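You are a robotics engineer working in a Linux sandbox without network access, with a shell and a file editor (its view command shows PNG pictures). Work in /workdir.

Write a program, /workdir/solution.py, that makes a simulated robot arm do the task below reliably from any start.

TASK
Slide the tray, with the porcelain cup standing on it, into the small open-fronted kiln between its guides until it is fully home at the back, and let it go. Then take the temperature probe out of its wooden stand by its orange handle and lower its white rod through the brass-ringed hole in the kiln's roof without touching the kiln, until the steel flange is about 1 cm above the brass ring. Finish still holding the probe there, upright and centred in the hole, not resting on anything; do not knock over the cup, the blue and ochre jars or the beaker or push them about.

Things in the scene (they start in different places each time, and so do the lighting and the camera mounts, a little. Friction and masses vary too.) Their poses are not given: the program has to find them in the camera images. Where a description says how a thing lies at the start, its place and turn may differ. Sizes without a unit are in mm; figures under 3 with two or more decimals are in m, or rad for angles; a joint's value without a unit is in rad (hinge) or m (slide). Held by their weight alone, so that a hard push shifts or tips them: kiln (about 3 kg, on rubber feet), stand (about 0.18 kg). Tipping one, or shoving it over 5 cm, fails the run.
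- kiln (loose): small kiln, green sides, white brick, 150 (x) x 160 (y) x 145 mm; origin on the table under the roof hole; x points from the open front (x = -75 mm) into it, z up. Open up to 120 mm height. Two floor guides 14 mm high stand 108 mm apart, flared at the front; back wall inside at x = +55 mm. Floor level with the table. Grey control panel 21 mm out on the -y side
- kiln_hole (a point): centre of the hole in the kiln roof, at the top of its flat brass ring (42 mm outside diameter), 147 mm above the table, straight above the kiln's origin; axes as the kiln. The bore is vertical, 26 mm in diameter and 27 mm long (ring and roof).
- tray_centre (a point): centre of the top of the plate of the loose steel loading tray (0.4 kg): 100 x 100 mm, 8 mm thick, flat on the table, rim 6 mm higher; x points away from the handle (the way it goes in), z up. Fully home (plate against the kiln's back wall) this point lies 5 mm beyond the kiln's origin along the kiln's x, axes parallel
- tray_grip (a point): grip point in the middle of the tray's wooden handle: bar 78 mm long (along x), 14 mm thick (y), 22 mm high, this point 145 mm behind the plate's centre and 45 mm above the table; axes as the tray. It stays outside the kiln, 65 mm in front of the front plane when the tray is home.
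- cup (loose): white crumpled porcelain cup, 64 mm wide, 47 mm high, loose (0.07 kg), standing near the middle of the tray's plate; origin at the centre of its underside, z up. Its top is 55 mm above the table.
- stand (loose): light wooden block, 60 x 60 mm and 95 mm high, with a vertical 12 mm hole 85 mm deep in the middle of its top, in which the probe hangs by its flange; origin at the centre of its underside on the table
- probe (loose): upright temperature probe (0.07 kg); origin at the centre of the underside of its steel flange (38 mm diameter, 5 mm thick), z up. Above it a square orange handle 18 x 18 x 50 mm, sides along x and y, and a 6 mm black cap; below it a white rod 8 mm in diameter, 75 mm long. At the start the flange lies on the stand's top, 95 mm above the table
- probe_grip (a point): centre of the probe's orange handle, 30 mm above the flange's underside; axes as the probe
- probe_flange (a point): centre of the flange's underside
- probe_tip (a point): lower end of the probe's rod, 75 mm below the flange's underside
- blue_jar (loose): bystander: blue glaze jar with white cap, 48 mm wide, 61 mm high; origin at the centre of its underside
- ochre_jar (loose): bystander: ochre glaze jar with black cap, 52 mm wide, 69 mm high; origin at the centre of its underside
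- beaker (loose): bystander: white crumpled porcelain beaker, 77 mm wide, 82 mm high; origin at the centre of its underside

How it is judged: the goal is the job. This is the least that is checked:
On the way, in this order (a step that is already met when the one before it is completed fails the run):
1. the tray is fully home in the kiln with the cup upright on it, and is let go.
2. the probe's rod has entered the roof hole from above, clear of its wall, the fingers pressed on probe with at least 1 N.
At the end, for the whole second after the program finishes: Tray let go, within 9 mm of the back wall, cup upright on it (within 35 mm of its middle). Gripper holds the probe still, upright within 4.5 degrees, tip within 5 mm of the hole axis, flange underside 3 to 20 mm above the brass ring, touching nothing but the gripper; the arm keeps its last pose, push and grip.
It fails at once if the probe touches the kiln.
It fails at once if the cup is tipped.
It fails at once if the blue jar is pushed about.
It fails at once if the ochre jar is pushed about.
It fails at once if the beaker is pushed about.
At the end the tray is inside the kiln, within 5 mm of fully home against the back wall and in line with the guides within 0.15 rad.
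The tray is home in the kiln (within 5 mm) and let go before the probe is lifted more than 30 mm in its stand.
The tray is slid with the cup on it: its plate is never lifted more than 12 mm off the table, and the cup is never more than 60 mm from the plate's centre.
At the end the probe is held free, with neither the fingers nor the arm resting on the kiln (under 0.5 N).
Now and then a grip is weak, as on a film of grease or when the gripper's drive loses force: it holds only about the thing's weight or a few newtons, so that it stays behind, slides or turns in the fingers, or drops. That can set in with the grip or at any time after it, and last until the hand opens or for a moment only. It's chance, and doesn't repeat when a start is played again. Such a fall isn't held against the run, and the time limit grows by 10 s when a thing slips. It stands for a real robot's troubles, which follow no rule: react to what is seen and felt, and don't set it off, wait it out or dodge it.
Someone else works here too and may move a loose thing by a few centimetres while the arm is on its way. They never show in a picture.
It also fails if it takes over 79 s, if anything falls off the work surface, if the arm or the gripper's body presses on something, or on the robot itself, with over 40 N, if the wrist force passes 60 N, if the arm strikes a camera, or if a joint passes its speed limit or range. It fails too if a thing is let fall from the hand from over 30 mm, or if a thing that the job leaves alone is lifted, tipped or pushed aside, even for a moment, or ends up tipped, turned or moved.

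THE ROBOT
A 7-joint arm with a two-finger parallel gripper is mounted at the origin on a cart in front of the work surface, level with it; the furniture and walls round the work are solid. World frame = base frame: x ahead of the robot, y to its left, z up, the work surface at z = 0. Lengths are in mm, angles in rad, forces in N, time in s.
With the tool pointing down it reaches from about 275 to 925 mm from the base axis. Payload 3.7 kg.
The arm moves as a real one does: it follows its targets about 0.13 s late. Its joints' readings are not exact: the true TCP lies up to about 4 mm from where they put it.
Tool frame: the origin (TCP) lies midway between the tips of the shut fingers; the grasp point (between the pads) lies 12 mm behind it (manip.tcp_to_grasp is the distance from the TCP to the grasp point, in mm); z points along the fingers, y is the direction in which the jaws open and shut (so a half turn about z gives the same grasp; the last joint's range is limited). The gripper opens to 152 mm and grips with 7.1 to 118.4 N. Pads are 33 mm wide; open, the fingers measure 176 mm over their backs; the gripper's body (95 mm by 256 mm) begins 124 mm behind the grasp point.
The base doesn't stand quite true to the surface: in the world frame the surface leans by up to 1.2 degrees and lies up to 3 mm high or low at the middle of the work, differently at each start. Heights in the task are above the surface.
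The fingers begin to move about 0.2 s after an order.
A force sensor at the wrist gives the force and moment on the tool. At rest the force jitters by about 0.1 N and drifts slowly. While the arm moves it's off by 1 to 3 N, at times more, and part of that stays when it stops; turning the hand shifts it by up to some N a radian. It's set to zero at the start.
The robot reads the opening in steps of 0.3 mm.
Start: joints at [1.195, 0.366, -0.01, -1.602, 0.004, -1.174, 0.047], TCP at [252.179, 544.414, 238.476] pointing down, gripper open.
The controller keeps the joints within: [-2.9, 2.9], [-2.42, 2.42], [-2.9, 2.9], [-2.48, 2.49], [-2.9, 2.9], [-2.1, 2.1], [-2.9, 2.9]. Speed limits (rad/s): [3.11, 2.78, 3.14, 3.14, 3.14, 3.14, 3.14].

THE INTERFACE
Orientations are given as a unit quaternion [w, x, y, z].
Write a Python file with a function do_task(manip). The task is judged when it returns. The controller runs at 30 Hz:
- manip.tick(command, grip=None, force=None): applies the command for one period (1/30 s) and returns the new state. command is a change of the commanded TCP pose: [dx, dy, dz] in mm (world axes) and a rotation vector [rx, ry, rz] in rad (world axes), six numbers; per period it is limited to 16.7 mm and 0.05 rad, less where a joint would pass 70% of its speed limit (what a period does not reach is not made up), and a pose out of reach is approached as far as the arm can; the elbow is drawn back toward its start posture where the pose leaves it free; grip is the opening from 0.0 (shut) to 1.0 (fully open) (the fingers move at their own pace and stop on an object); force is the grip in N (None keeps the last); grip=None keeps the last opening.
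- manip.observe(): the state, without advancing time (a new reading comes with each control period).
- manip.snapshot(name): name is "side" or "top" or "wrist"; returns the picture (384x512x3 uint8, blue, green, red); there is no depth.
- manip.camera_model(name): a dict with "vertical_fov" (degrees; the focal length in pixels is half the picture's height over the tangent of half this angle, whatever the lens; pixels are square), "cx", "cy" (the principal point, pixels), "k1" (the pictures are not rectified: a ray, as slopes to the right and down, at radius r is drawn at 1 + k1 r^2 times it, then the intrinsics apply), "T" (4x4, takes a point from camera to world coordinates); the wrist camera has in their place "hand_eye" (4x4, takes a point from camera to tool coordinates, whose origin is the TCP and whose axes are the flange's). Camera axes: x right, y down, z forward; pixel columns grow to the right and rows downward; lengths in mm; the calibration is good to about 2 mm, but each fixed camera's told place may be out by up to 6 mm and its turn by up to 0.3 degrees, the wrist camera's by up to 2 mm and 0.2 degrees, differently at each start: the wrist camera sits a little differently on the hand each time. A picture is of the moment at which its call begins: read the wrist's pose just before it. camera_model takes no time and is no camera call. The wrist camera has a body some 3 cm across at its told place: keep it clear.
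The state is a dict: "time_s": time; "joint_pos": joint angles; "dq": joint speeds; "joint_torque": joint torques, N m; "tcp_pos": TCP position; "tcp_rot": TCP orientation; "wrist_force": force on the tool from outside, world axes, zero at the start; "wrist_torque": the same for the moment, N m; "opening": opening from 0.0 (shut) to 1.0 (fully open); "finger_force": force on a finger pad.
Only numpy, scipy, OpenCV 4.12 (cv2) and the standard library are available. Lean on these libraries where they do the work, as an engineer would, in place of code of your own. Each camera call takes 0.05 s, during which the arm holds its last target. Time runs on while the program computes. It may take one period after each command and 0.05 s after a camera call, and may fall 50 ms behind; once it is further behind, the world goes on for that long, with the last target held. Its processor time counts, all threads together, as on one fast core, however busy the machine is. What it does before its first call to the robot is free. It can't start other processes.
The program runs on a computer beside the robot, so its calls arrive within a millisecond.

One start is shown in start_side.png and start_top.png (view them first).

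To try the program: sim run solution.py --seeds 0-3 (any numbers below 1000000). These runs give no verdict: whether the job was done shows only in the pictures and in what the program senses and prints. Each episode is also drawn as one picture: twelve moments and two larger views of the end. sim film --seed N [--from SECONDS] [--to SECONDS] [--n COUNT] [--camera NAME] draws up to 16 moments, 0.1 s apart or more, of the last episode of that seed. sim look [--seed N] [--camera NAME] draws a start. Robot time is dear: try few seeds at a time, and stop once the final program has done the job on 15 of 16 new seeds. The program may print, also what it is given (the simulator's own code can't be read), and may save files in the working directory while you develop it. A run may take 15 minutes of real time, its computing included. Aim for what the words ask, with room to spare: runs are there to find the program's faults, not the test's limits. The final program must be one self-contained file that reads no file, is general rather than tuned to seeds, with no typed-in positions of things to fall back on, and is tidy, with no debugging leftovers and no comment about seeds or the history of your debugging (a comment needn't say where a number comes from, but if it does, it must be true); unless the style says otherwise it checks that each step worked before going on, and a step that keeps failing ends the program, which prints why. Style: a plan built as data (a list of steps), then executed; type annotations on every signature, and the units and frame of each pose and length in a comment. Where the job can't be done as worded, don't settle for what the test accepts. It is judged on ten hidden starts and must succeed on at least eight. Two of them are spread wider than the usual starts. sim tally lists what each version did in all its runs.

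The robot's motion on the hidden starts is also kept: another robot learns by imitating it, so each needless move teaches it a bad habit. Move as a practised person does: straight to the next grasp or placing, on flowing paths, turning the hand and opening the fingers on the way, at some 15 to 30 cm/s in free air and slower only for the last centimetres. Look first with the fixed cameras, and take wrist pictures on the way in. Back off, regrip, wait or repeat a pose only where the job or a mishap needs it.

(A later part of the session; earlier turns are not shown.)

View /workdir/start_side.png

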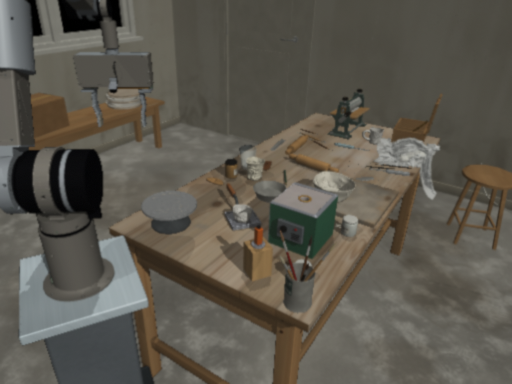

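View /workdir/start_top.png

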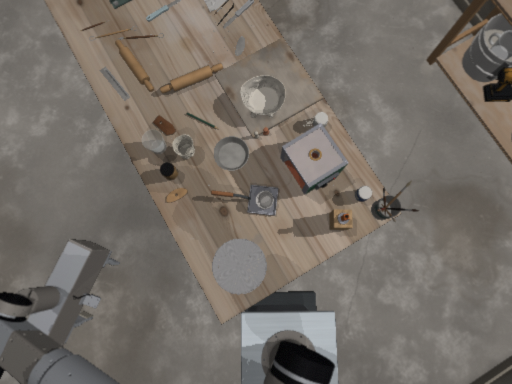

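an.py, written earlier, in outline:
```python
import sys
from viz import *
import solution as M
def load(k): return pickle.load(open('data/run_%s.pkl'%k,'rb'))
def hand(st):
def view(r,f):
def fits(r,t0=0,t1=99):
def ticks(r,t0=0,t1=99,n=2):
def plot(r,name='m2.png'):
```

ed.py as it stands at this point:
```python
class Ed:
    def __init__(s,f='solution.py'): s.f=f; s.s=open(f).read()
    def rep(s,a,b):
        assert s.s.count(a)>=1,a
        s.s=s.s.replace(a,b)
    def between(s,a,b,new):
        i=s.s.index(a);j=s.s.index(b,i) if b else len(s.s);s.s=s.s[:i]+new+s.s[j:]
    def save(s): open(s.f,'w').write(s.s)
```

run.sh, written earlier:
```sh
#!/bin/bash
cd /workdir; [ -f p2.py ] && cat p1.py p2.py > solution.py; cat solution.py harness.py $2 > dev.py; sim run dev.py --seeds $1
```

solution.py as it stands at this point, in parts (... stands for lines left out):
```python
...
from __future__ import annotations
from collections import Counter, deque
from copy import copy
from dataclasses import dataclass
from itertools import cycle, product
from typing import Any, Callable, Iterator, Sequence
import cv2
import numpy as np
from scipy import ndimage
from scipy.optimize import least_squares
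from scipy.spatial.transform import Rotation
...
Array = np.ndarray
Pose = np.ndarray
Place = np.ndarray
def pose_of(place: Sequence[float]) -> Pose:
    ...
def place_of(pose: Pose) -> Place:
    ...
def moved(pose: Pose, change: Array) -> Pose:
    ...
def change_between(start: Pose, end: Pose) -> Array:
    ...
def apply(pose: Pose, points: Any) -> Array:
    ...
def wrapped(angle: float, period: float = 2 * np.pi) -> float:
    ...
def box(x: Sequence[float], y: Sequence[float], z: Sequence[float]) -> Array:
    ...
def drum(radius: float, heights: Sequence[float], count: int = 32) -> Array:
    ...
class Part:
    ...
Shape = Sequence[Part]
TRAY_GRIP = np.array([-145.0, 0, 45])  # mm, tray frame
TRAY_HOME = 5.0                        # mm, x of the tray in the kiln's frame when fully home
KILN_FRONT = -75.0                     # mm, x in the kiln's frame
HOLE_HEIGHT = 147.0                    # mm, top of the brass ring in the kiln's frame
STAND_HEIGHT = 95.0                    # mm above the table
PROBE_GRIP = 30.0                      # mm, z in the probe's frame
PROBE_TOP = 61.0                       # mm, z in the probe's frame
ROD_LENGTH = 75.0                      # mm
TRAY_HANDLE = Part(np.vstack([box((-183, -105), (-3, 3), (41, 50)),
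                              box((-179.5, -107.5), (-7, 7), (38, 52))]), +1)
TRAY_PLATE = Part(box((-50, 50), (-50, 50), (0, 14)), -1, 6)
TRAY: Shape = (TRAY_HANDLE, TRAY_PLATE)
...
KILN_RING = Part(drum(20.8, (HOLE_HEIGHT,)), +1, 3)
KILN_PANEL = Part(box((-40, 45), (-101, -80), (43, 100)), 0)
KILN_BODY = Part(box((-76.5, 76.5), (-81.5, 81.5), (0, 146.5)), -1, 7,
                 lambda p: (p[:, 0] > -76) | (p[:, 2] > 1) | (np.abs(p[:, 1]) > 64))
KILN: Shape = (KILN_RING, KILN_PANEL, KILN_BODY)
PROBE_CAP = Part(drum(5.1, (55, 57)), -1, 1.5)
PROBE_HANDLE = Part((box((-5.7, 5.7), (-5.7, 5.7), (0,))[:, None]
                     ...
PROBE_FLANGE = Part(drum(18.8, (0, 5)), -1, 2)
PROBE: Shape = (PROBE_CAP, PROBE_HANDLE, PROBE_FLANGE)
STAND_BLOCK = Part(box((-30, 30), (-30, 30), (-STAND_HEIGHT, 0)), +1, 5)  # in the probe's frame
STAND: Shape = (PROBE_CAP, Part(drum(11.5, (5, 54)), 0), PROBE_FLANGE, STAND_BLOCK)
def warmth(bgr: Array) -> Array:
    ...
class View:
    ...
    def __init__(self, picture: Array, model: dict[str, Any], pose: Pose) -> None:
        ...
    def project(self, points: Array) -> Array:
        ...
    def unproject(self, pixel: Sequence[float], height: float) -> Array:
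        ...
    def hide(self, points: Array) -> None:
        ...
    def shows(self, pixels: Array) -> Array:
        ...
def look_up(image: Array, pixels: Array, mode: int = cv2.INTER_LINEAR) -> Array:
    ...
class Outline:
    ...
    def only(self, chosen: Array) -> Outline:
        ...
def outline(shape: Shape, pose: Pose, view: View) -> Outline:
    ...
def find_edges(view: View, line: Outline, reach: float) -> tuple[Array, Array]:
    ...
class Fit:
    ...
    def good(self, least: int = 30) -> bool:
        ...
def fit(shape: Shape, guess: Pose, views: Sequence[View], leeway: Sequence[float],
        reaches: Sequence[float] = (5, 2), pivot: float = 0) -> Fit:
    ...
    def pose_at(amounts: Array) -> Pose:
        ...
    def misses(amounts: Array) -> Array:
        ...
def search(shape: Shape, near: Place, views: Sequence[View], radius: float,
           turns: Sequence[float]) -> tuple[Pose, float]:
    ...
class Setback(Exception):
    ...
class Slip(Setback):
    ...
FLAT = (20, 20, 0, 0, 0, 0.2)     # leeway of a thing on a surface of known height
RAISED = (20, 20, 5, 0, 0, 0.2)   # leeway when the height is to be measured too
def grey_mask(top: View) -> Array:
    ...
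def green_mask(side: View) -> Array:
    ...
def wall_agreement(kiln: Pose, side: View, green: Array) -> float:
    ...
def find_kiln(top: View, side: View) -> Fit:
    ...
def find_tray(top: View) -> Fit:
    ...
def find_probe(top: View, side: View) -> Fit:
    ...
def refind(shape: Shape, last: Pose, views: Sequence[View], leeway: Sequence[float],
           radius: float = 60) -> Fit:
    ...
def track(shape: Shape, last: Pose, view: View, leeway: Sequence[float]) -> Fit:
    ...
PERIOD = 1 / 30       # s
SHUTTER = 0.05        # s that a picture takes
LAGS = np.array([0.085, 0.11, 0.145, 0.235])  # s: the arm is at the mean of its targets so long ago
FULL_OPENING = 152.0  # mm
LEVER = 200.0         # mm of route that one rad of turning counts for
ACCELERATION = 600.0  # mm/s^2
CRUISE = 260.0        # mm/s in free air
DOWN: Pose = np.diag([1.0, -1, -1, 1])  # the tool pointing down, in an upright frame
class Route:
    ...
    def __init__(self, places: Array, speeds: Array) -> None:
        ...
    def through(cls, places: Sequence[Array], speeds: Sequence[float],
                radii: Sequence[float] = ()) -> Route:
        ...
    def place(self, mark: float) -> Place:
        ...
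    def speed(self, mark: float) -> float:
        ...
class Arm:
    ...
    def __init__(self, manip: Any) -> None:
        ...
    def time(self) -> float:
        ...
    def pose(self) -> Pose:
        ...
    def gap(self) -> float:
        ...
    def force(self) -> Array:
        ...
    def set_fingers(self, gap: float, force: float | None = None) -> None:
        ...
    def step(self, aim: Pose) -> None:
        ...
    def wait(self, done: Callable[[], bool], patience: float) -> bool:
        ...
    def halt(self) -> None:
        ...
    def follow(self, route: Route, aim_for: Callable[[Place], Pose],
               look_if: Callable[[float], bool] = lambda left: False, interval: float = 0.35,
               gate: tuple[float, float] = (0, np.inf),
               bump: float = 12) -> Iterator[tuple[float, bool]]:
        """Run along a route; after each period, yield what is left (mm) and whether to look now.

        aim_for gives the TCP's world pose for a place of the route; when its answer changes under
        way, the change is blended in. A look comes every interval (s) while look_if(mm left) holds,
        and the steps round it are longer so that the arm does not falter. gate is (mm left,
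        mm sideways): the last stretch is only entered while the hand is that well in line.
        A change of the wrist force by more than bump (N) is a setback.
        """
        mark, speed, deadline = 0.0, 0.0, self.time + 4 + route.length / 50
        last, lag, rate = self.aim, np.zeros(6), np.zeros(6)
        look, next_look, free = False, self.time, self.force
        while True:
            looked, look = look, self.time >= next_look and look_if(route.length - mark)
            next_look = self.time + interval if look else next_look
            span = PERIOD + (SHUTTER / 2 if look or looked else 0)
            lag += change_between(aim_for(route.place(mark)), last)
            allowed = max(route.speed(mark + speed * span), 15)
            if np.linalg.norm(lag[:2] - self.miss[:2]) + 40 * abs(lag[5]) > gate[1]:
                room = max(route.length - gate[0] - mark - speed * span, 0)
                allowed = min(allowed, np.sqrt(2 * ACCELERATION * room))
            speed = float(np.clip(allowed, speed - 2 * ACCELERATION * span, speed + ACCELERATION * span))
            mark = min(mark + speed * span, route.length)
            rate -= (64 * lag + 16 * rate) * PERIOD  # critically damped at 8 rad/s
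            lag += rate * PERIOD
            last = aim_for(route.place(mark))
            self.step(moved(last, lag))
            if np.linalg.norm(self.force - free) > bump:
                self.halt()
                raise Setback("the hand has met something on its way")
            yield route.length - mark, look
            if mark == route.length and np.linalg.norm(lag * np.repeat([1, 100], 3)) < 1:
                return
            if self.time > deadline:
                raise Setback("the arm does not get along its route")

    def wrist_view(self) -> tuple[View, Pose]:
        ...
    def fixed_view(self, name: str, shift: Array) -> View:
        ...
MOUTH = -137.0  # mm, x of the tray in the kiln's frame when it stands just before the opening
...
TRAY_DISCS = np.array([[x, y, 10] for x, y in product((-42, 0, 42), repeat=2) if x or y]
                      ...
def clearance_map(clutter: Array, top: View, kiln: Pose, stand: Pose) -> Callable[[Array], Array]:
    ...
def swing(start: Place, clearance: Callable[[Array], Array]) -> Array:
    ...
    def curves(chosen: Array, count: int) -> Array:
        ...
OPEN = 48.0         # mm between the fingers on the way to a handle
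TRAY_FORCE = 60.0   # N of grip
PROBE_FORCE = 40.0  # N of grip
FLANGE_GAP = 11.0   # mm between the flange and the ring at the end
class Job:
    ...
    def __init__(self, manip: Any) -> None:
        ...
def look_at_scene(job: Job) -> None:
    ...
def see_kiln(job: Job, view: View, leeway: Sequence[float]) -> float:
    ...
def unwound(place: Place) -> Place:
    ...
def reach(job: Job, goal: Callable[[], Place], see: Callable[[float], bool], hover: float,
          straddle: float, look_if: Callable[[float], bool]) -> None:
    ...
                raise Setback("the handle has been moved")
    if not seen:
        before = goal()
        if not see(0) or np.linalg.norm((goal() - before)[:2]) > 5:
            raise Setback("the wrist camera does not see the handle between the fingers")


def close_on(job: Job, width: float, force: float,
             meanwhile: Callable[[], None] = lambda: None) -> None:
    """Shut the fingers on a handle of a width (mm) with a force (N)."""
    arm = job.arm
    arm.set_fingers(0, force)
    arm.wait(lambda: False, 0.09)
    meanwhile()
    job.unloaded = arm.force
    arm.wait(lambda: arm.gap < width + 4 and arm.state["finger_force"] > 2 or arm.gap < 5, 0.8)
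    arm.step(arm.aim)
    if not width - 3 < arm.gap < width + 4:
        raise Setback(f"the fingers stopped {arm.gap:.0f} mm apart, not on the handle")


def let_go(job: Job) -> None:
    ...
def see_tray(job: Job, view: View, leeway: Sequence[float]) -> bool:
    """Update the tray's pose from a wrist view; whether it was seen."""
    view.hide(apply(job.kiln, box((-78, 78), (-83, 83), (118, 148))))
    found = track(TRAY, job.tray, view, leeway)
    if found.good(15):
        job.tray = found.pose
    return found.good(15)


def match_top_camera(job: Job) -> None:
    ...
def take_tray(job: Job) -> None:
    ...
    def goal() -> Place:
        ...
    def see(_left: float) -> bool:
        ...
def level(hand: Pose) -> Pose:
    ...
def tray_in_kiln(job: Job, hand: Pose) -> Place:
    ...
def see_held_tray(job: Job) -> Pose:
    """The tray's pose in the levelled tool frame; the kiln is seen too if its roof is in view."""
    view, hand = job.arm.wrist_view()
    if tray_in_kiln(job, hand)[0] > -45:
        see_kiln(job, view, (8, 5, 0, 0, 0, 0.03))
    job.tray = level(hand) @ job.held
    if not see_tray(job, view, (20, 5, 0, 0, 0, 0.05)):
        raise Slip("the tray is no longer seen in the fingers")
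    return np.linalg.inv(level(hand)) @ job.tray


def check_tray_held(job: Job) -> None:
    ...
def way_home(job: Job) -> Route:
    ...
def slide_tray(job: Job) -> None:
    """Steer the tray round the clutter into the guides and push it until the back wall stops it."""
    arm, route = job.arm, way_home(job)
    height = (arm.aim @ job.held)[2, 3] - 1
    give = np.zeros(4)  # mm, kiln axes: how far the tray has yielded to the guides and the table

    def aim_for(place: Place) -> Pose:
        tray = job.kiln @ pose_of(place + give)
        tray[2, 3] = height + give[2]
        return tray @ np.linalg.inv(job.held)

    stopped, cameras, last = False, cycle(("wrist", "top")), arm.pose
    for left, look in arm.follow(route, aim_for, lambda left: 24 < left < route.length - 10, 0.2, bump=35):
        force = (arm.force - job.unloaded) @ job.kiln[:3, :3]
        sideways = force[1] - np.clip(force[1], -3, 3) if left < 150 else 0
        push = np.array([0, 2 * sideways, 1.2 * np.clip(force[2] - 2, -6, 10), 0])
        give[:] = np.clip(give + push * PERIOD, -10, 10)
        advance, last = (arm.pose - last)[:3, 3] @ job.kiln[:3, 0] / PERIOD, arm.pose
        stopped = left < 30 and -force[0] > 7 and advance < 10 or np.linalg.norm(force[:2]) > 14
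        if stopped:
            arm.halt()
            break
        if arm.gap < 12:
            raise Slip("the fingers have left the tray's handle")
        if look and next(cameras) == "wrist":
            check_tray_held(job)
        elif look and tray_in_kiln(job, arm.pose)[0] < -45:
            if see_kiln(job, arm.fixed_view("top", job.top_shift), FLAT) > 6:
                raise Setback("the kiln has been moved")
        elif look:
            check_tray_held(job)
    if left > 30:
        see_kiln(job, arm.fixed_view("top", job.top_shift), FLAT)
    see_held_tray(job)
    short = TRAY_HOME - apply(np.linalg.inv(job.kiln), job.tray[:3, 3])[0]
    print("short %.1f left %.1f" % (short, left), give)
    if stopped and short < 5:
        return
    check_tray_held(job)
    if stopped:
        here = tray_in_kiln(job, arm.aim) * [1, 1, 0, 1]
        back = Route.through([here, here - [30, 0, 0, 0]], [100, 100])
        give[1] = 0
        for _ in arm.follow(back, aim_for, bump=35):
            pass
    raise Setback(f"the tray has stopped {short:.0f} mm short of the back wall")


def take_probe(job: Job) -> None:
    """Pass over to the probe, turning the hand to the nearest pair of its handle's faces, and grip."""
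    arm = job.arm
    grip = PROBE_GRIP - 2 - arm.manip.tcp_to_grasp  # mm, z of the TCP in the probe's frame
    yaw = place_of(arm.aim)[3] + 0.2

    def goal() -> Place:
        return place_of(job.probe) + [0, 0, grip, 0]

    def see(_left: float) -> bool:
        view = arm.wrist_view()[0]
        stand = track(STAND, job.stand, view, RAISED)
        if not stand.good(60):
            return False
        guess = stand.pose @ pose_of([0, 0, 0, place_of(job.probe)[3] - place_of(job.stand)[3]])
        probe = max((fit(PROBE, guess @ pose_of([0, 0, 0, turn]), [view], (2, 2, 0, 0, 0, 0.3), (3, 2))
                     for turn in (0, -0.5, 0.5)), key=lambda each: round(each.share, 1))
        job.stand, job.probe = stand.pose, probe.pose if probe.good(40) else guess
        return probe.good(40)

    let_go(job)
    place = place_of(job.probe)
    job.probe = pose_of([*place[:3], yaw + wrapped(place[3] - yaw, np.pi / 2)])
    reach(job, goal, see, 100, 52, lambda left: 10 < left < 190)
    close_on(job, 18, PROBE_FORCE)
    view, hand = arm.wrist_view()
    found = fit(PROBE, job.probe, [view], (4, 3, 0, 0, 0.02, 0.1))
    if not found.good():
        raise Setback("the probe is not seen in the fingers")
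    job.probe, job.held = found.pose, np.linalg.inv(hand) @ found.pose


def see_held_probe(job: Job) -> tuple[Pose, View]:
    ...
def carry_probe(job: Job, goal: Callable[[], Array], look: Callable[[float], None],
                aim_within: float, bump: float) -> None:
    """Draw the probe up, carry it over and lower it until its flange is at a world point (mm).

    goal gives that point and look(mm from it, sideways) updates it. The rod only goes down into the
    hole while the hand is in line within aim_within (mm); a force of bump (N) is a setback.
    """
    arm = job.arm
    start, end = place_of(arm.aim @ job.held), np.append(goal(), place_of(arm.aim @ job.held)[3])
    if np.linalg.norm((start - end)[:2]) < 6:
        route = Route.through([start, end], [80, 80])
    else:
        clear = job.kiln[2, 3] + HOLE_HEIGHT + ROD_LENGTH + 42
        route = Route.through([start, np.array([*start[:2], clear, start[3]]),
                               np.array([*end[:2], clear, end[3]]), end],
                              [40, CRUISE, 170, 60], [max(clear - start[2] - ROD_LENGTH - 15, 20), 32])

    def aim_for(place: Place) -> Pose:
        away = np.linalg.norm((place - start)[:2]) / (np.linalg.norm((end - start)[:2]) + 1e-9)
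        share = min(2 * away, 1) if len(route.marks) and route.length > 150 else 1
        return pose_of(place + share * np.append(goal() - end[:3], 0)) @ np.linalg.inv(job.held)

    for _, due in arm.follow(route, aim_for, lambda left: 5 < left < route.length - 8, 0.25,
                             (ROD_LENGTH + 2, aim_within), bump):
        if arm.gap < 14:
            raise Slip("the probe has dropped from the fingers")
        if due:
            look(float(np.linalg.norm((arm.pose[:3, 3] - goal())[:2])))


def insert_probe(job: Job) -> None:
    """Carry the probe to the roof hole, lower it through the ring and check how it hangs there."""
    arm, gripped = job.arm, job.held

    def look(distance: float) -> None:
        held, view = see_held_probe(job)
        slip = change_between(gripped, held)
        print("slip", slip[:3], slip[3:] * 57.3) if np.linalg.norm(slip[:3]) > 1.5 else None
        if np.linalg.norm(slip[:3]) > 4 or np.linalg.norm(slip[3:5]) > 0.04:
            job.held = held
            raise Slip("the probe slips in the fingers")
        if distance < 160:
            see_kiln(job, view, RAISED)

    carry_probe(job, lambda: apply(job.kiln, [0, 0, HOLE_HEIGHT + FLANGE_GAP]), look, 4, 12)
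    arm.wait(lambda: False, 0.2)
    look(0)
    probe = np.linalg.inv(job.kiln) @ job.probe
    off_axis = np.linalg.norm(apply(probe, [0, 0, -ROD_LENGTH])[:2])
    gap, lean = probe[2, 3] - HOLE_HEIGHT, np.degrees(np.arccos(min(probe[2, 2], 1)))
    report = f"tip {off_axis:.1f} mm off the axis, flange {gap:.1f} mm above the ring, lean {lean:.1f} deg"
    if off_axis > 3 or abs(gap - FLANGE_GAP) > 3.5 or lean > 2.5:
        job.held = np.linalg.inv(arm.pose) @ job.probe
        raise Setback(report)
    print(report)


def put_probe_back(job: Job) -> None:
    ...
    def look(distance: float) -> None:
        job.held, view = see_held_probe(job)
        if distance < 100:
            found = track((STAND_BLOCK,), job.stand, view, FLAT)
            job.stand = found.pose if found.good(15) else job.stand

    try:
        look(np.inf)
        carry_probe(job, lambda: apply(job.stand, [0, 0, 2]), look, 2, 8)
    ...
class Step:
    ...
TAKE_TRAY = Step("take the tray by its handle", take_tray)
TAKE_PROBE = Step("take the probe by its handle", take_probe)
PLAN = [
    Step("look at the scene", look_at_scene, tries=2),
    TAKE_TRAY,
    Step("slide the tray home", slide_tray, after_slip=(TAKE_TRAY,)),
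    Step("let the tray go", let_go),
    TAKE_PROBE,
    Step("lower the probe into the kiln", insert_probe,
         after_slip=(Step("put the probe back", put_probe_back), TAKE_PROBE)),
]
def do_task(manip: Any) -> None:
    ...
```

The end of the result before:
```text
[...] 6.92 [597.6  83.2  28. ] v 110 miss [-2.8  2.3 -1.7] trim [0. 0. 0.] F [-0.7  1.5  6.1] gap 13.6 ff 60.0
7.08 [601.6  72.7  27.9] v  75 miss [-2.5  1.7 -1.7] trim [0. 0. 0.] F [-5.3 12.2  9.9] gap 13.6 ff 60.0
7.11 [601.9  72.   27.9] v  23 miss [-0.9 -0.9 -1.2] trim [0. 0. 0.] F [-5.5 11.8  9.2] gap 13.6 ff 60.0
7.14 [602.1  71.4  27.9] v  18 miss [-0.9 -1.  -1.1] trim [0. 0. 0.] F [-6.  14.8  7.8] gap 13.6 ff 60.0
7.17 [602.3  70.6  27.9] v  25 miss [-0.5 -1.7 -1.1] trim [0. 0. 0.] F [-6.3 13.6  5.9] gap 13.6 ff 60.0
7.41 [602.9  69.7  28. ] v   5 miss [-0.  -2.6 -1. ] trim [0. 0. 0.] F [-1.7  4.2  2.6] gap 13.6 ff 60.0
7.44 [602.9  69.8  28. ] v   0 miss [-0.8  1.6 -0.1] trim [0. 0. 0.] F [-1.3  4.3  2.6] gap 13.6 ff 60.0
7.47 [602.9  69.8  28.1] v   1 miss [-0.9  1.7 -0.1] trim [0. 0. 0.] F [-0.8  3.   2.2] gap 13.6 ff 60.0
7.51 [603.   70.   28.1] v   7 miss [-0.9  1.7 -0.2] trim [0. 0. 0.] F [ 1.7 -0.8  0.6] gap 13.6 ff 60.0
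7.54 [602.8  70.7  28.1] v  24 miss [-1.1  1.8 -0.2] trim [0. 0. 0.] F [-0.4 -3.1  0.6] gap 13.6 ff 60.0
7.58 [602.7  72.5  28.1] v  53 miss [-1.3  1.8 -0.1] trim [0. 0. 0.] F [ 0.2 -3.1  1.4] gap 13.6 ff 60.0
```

```bash
cd /workdir; python3 -c "
from an import *
r=load(324749);ticks(r,3.7,4.6,1);ticks(r,4.6,6.6,3);plot(r)
"
```

View /workdir/m2.png

```text
3.71 [505.5 196.1  46.1] v 115 miss [-5.2 -1.4 -4.2] trim [0. 0. 0.] F [-0.1 -0.5 -0.6] gap 47.9 ff 0.0
3.74 [504.7 196.5  42.8] v 103 miss [-4.6 -1.6 -2.7] trim [0. 0. 0.] F [-0.3 -0.5 -1. ] gap 47.9 ff 0.0
3.77 [503.8 197.1  40. ] v  88 miss [-3.8 -1.9 -3.1] trim [0. 0. 0.] F [-1.1  0.6 -0.7] gap 47.9 ff 0.0
3.81 [503.  197.7  37.8] v  72 miss [-2.9 -2.3 -2.7] trim [0. 0. 0.] F [-0.8  0.8 -0.3] gap 47.9 ff 0.0
3.84 [502.4 198.4  36.2] v  57 miss [-2.2 -2.8 -2.4] trim [0. 0. 0.] F [-0.9  0.7 -0.2] gap 47.9 ff 0.0
3.88 [502.  198.5  35. ] v  37 miss [-1.6 -3.3 -2.1] trim [0. 0. 0.] F [-0.8  1.   0.5] gap 47.9 ff 0.0
3.91 [501.7 198.2  34.1] v  32 miss [-1.2 -3.4 -1.9] trim [0. 0. 0.] F [-0.4  0.6  0.2] gap 47.9 ff 0.0
3.99 [501.2 197.   32.2] v  28 miss [-0.9 -3.  -1.6] trim [0. 0. 0.] F [ 0.   0.2 -0.2] gap 47.9 ff 0.0
4.03 [500.9 196.6  31.6] v  20 miss [-0.3 -1.7 -0.3] trim [0. 0. 0.] F [-0.1 -0.  -0.5] gap 47.2 ff 0.0
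4.06 [500.7 196.2  31.2] v  20 miss [-0.1 -1.3  0.1] trim [0. 0. 0.] F [ 0.3 -0.1 -0.4] gap 43.1 ff 0.0
4.09 [500.6 195.8  30.7] v  20 miss [ 0.1 -0.9  0.6] trim [0. 0. 0.] F [ 0.2 -0.3  0.1] gap 37.3 ff 0.0
4.12 [500.4 195.4  30.2] v  21 miss [ 0.2 -0.5  1. ] trim [0. 0. 0.] F [-0.4 -0.3  0.3] gap 30.8 ff 0.0
4.16 [500.2 195.   29.6] v  22 miss [ 0.4 -0.1  1.6] trim [0. 0. 0.] F [-0.7 -0.1 -0.1] gap 23.7 ff 0.0
4.19 [500.  194.8  29.3] v  13 miss [0.7 0.3 2.1] trim [0. 0. 0.] F [ 1.4 -0.9 -1.1] gap 16.4 ff 0.0
4.22 [500.1 194.7  29.2] v   5 miss [0.8 0.5 2.5] trim [0. 0. 0.] F [-1.5  2.1  1.4] gap 13.6 ff 59.9
4.26 [499.7 194.9  29.3] v  11 miss [0.8 0.6 2.6] trim [0. 0. 0.] F [ 0.2  0.6 -1.7] gap 13.6 ff 59.8
4.34 [499.9 195.2  30.1] v  11 miss [1.1 0.5 2.4] trim [0. 0. 0.] F [-0.1 -0.3 -3.1] gap 13.6 ff 59.8
4.38 [500.1 195.5  30.5] v  17 miss [0.9 0.1 1.6] trim [0. 0. 0.] F [-0.8  0.2 -3.3] gap 13.6 ff 59.8
4.41 [500.5 195.6  30.9] v  16 miss [ 0.7 -0.2  1.2] trim [0. 0. 0.] F [-0.9  0.5 -3.8] gap 13.6 ff 59.9
4.44 [501.1 195.4  31.2] v  19 miss [ 0.4 -0.3  0.8] trim [0. 0. 0.] F [ 0.   1.2 -3.7] gap 13.6 ff 59.8
4.47 [501.6 194.9  31.2] v  22 miss [ 0.1 -0.3  0.5] trim [0. 0. 0.] F [-0.4  1.4 -3.5] gap 13.6 ff 59.8
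4.51 [502.  194.1  31. ] v  30 miss [ 0.3 -0.1  0.4] trim [0. 0. 0.] F [-1.   1.2 -3.3] gap 13.6 ff 59.8
4.54 [502.5 193.   30.5] v  38 miss [0.9 0.4 0.6] trim [0. 0. 0.] F [-0.9  0.7 -3.2] gap 13.6 ff 59.9
4.69 [513.4 192.9  30.7] v 102 miss [1.5 1.7 0.5] trim [0. 0. 0.] F [-0.5 -0.6 -1.3] gap 13.6 ff 59.9
4.84 [523.1 197.8  29.8] v  62 miss [-1.   0.9 -0.4] trim [0. 0. 0.] F [0.7 1.1 0.1] gap 13.6 ff 59.9
4.94 [524.7 200.2  28.6] v  26 miss [0.4 1.  0.9] trim [0. 0. 0.] F [-3.8 -0.6 10.4] gap 13.6 ff 60.0
5.09 [527.2 203.6  28.5] v  27 miss [1.1 2.  0.8] trim [0. 0. 0.] F [-4.4 -1.3  9.8] gap 13.6 ff 60.0
5.19 [529.4 205.5  29.1] v  31 miss [0.7 1.7 0.2] trim [0. 0. 0.] F [-2.2 -0.9  5.3] gap 13.6 ff 60.0
5.34 [533.2 208.   30.3] v  30 miss [-1.1  0.  -0.8] trim [0. 0. 0.] F [-1.1  0.4 -2.1] gap 13.6 ff 60.0
5.49 [537.2 206.9  31.2] v  28 miss [-2.8 -0.7 -1.4] trim [0. 0. 0.] F [-0.2 -0.3 -3.8] gap 13.6 ff 60.0
5.59 [539.4 204.4  31.3] v  46 miss [-3.3 -0.8 -1.4] trim [0. 0. 0.] F [-2.   1.4 -3.4] gap 13.6 ff 60.0
5.74 [545.3 197.2  30.5] v  59 miss [-3.  -0.2 -1. ] trim [0. 0. 0.] F [-0.6 -0.2 -1.3] gap 13.6 ff 60.0
5.84 [548.6 191.2  30.2] v  77 miss [-1.3  1.  -0.6] trim [0. 0. 0.] F [-2.5  0.9 -0.8] gap 13.6 ff 60.0
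5.99 [557.5 178.2  31.9] v 103 miss [-1.7  1.3 -2.4] trim [0. 0. 0.] F [-0.3  0.9 -5.1] gap 13.6 ff 60.0
6.14 [564.6 162.   32. ] v 123 miss [-2.2  1.5 -3.7] trim [0. 0. 0.] F [ 0.1 -1.7 -4.7] gap 13.6 ff 60.0
6.24 [568.1 152.3  30.5] v 103 miss [-2.3  2.4 -2.8] trim [0. 0. 0.] F [-0.9  0.  -3.5] gap 13.6 ff 60.0
6.39 [574.9 136.6  28.8] v 110 miss [-2.2  2.1 -1.5] trim [0. 0. 0.] F [-0.9  1.  -0.6] gap 13.6 ff 60.0
6.49 [579.2 127.1  28.4] v 107 miss [-2.5  2.5 -1.4] trim [0. 0. 0.] F [-1.   1.8  7.9] gap 13.6 ff 60.0
```

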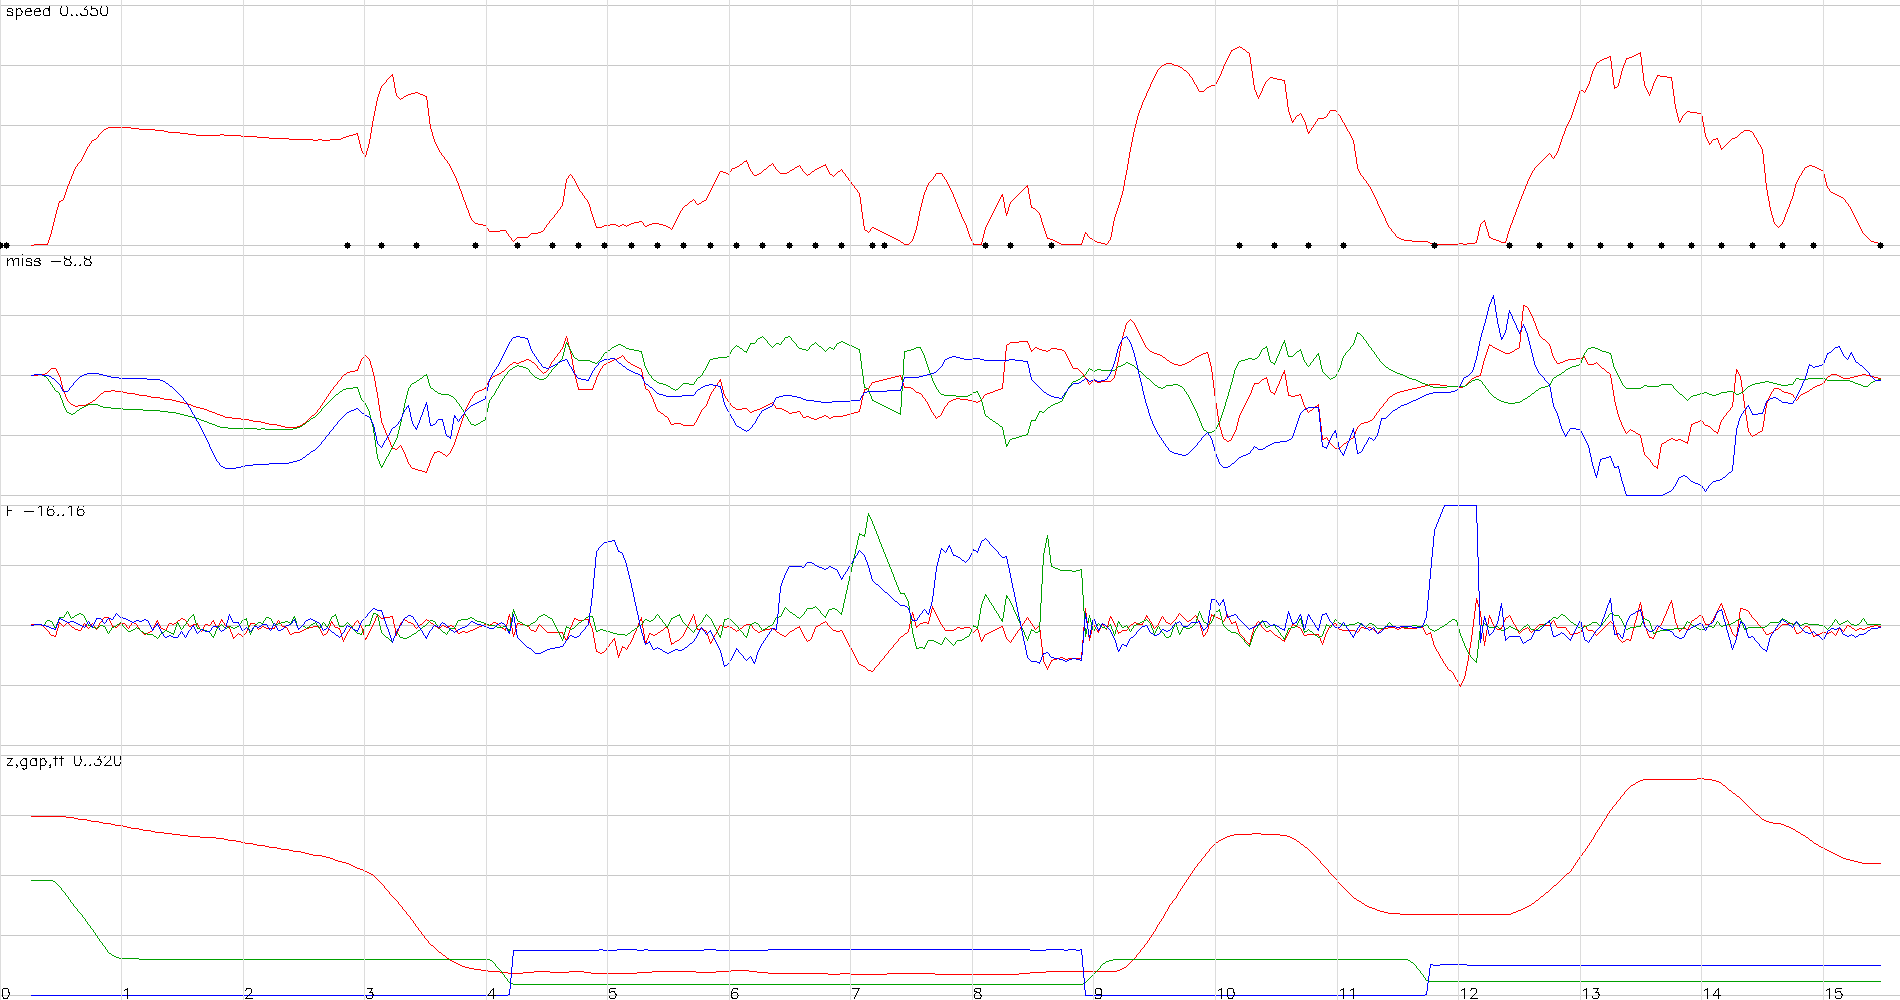

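```bash
cd /workdir; python3 - <<'E'
from ed import *
e=Ed()
e.rep("bump: float = 12) ->","bump: float = 14) ->")
e.rep("A change of the wrist force by more than bump (N) is a setback.","A wrist force over bump (N), once the hand is under way, is a setback.")
e.rep("look, next_look, free = False, self.time, self.force","look, next_look, begun = False, self.time, self.time")
e.rep("mark, speed, deadline = 0.0, 0.0, self.time + 4 + route.length / 50","mark, speed = 0.0, 0.0")
e.rep("if self.time > deadline:","if self.time > begun + 4 + route.length / 50:")
e.rep("if np.linalg.norm(self.force - free) > bump:","if np.linalg.norm(self.force) > bump and self.time > begun + 0.35:")
e.rep('''def close_on(job: Job, width: float, force: float,
             meanwhile: Callable[[], None] = lambda: None) -> None:
    """Shut the fingers on a handle of a width (mm) with a force (N)."""''','''def close_on(job: Job, width: float, force: float, meanwhile: Callable[[], None]) -> None:
    """Shut the fingers on a handle of a width (mm) with a force (N), doing something as they go."""''')
e.rep("    close_on(job, 18, PROBE_FORCE)\n","""    # The arm is stiff and still settling: easing up keeps it from pressing the probe on its stand.
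    close_on(job, 18, PROBE_FORCE, lambda: arm.step(pose_of([0, 0, 2.5, 0]) @ arm.aim))
""")
e.rep("grip = PROBE_GRIP - 2 - arm","grip = PROBE_GRIP - 3 - arm")
e.rep("box((-78, 78), (-83, 83), (118, 148))","box((-81, 78), (-83, 83), (118, 148))")
e.rep('''    """The tray's pose in the levelled tool frame; the kiln is seen too if its roof is in view."""
    view, hand = job.arm.wrist_view()
    if tray_in_kiln(job, hand)[0] > -45:
        see_kiln(job, view, (8, 5, 0, 0, 0, 0.03))
''','''    """The tray's pose in the levelled tool frame."""
    view, hand = job.arm.wrist_view()
''')
e.between("    stopped, cameras, last","    if stopped:\n        here",'''    stopped, cameras = False, cycle(("top", "wrist"))
    for left, look in arm.follow(route, aim_for, lambda left: 24 < left < route.length - 10, 0.2, bump=35):
        force = (arm.force - job.unloaded) @ job.kiln[:3, :3]
        excess = force - np.clip(force, [-np.inf, -3, 0], [np.inf, 3, 7])
        give[:3] += np.clip(excess * [0, 2 if left < 150 else 0, 1.5], -10, 10) * PERIOD
        np.clip(give, -10, 10, out=give)
        drag = 0.35 * max(force[2], 0)
        stopped = (left < 24 and -force[0] > 6.5 + drag) or np.linalg.norm(force[:2]) > 10 + drag
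        if stopped:
            arm.halt()
            break
        if arm.gap < 12:
            raise Slip("the fingers have left the tray's handle")
        if look and next(cameras) == "wrist":
            check_tray_held(job)
        elif look and see_kiln(job, arm.fixed_view("top", job.top_shift), FLAT) > 6:
            raise Setback("the kiln has been moved")
    if not (stopped and left < 24):
        see_kiln(job, arm.fixed_view("top", job.top_shift), FLAT)
    see_held_tray(job)
    short = TRAY_HOME - apply(np.linalg.inv(job.kiln), job.tray[:3, 3])[0]
    print("short %.1f left %.1f" % (short, left), give)
    if stopped and short < 6:
        return
    check_tray_held(job)
''')
e.rep("[40, CRUISE, 170, 60]","[50, CRUISE, 140, 70]")
e.rep("FLANGE_GAP]), look, 4, 12)","FLANGE_GAP]), look, 4.5, 14)")
e.rep("look, 2, 8)","look, 2, 10)")
e.rep('''        held, view = see_held_probe(job)
        slip = change_between(gripped, held)
''','''        job.held, view = see_held_probe(job)
        slip = change_between(gripped, job.held)
''')
e.rep('''> 4 or np.linalg.norm(slip[3:5]) > 0.04:
            job.held = held
''','''> 6 or np.linalg.norm(slip[3:5]) > 0.09:
''')
e.rep("        job.held = np.linalg.inv(arm.pose) @ job.probe\n        raise Setback(report)","        raise Setback(report)")
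e.save()
E
./run.sh 4,8-14 2>&1| grep -v 'done$'
```

```text
seed 4: ran (15.57 s, 0.12 s of it while the program computed)
  peaks (forces smoothed over 0.04 s; joint_speed as a share of its limit): {'wrist_N': 24.23, 'joint_speed': 0.3}
  printed:
    key 362143
    short -4.4 left 5.7 [ 0.   0.  -1.8  0. ]
    tip 0.3 mm off the axis, flange 11.5 mm above the ring, lean 0.1 deg
    after hold: tip [-0.5  0.2] gap 10.9 lean 0.1
seed 8: ran (15.8 s, 0.12 s of it while the program computed)
  peaks (forces smoothed over 0.04 s; joint_speed as a share of its limit): {'wrist_N': 18.68, 'joint_speed': 0.52}
  printed:
    key 328872
    short 2.9 left 11.4 [ 0.   0.  -1.2  0. ]
    tip 1.1 mm off the axis, flange 12.1 mm above the ring, lean 0.2 deg
    after hold: tip [-0.1  0.3] gap 11.9 lean 0.1
seed 9: ran (16.22 s, 0.12 s of it while the program computed)
  peaks (forces smoothed over 0.04 s; joint_speed as a share of its limit): {'wrist_N': 12.8, 'joint_speed': 0.29}; upsets: ['kiln was moved 22 mm at 5.8 s']
  printed:
    key 336891
      5.9 s  slide the tray home: the kiln has been moved
    short -1.3 left 6.1 [ 0.   0.  -0.1  0. ]
    tip 0.4 mm off the axis, flange 11.4 mm above the ring, lean 0.0 deg
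    after hold: tip [-0.2  0.1] gap 11.0 lean 0.1
seed 10: ran (15.39 s, 0.12 s of it while the program computed)
  peaks (forces smoothed over 0.04 s; joint_speed as a share of its limit): {'wrist_N': 19.4, 'joint_speed': 0.31}
  printed:
    key 352220
    short 2.2 left 11.2 [ 0.   0.  -4.7  0. ]
    tip 0.3 mm off the axis, flange 11.9 mm above the ring, lean 0.1 deg
    after hold: tip [-0.2  0.3] gap 11.6 lean 0.0
seed 11: ran (16.55 s, 0.12 s of it while the program computed)
  peaks (forces smoothed over 0.04 s; joint_speed as a share of its limit): {'wrist_N': 17.23, 'joint_speed': 0.29}
  printed:
    key 310166
    short 2.1 left 10.4 [ 0.   0.  -1.9  0. ]
    slip [-0.3  0.   1.8] [0.  0.2 0.1]
    slip [-0.3  0.   1.8] [-0.   0.3  0.1]
    slip [-0.3  0.   1.8] [-0.   0.3  0.1]
    slip [-0.3  0.   1.8] [-0.   0.3  0. ]
    tip 0.2 mm off the axis, flange 11.0 mm above the ring, lean 0.2 deg
    after hold: tip [-0.1 -0. ] gap 10.8 lean 0.2
seed 12: ran (16.35 s, 0.1 s of it while the program computed)
  peaks (forces smoothed over 0.04 s; joint_speed as a share of its limit): {'wrist_N': 24.54, 'joint_speed': 0.27}
  printed:
    key 305924
    short 0.9 left 7.9 [ 0.  -1.   1.9  0. ]
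    slip [0.  0.  1.6] [0.  0.6 0.3]
    slip [0.1 0.  1.7] [0.  0.7 0.3]
    slip [0.1 0.  1.8] [0.  0.8 0.2]
    tip 2.3 mm off the axis, flange 11.6 mm above the ring, lean 0.3 deg
    after hold: tip [-0.5  0.3] gap 11.4 lean 0.1
seed 13: ran (17.57 s, 0.14 s of it while the program computed)
  peaks (forces smoothed over 0.04 s; joint_speed as a share of its limit): {'wrist_N': 19.46, 'joint_speed': 0.31}; upsets: ['kiln was moved 32 mm at 5.7 s']
  printed:
    key 360242
    short 128.4 left 113.1 [ 0.   0.  -5.7  0. ]
      6.6 s  slide the tray home: the tray has stopped 128 mm short of the back wall
    short 3.5 left 12.7 [ 0.   0.  -3.6  0. ]
    tip 0.4 mm off the axis, flange 11.7 mm above the ring, lean 0.0 deg
    after hold: tip [-0.2 -0.1] gap 11.4 lean 0.1
seed 14: ran (15.19 s, 0.14 s of it while the program computed)
  peaks (forces smoothed over 0.04 s; joint_speed as a share of its limit): {'wrist_N': 15.94, 'joint_speed': 0.52}
  printed:
    key 306950
    short 2.1 left 10.8 [0.  0.  2.2 0. ]
    tip 0.3 mm off the axis, flange 12.0 mm above the ring, lean 0.0 deg
    after hold: tip [-0.3  0.1] gap 11.8 lean 0.1
seed 4 drawn, picture: /workdir/pics/film_36_4.png
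seed 8 drawn, picture: /workdir/pics/film_36_8.png
seed 9 drawn, picture: /workdir/pics/film_36_9.png
seed 10 drawn, picture: /workdir/pics/film_36_10.png
seed 11 drawn, picture: /workdir/pics/film_36_11.png
seed 12 drawn, picture: /workdir/pics/film_36_12.png
seed 13 drawn, picture: /workdir/pics/film_36_13.png
seed 14 drawn, picture: /workdir/pics/film_36_14.png
8 run
```

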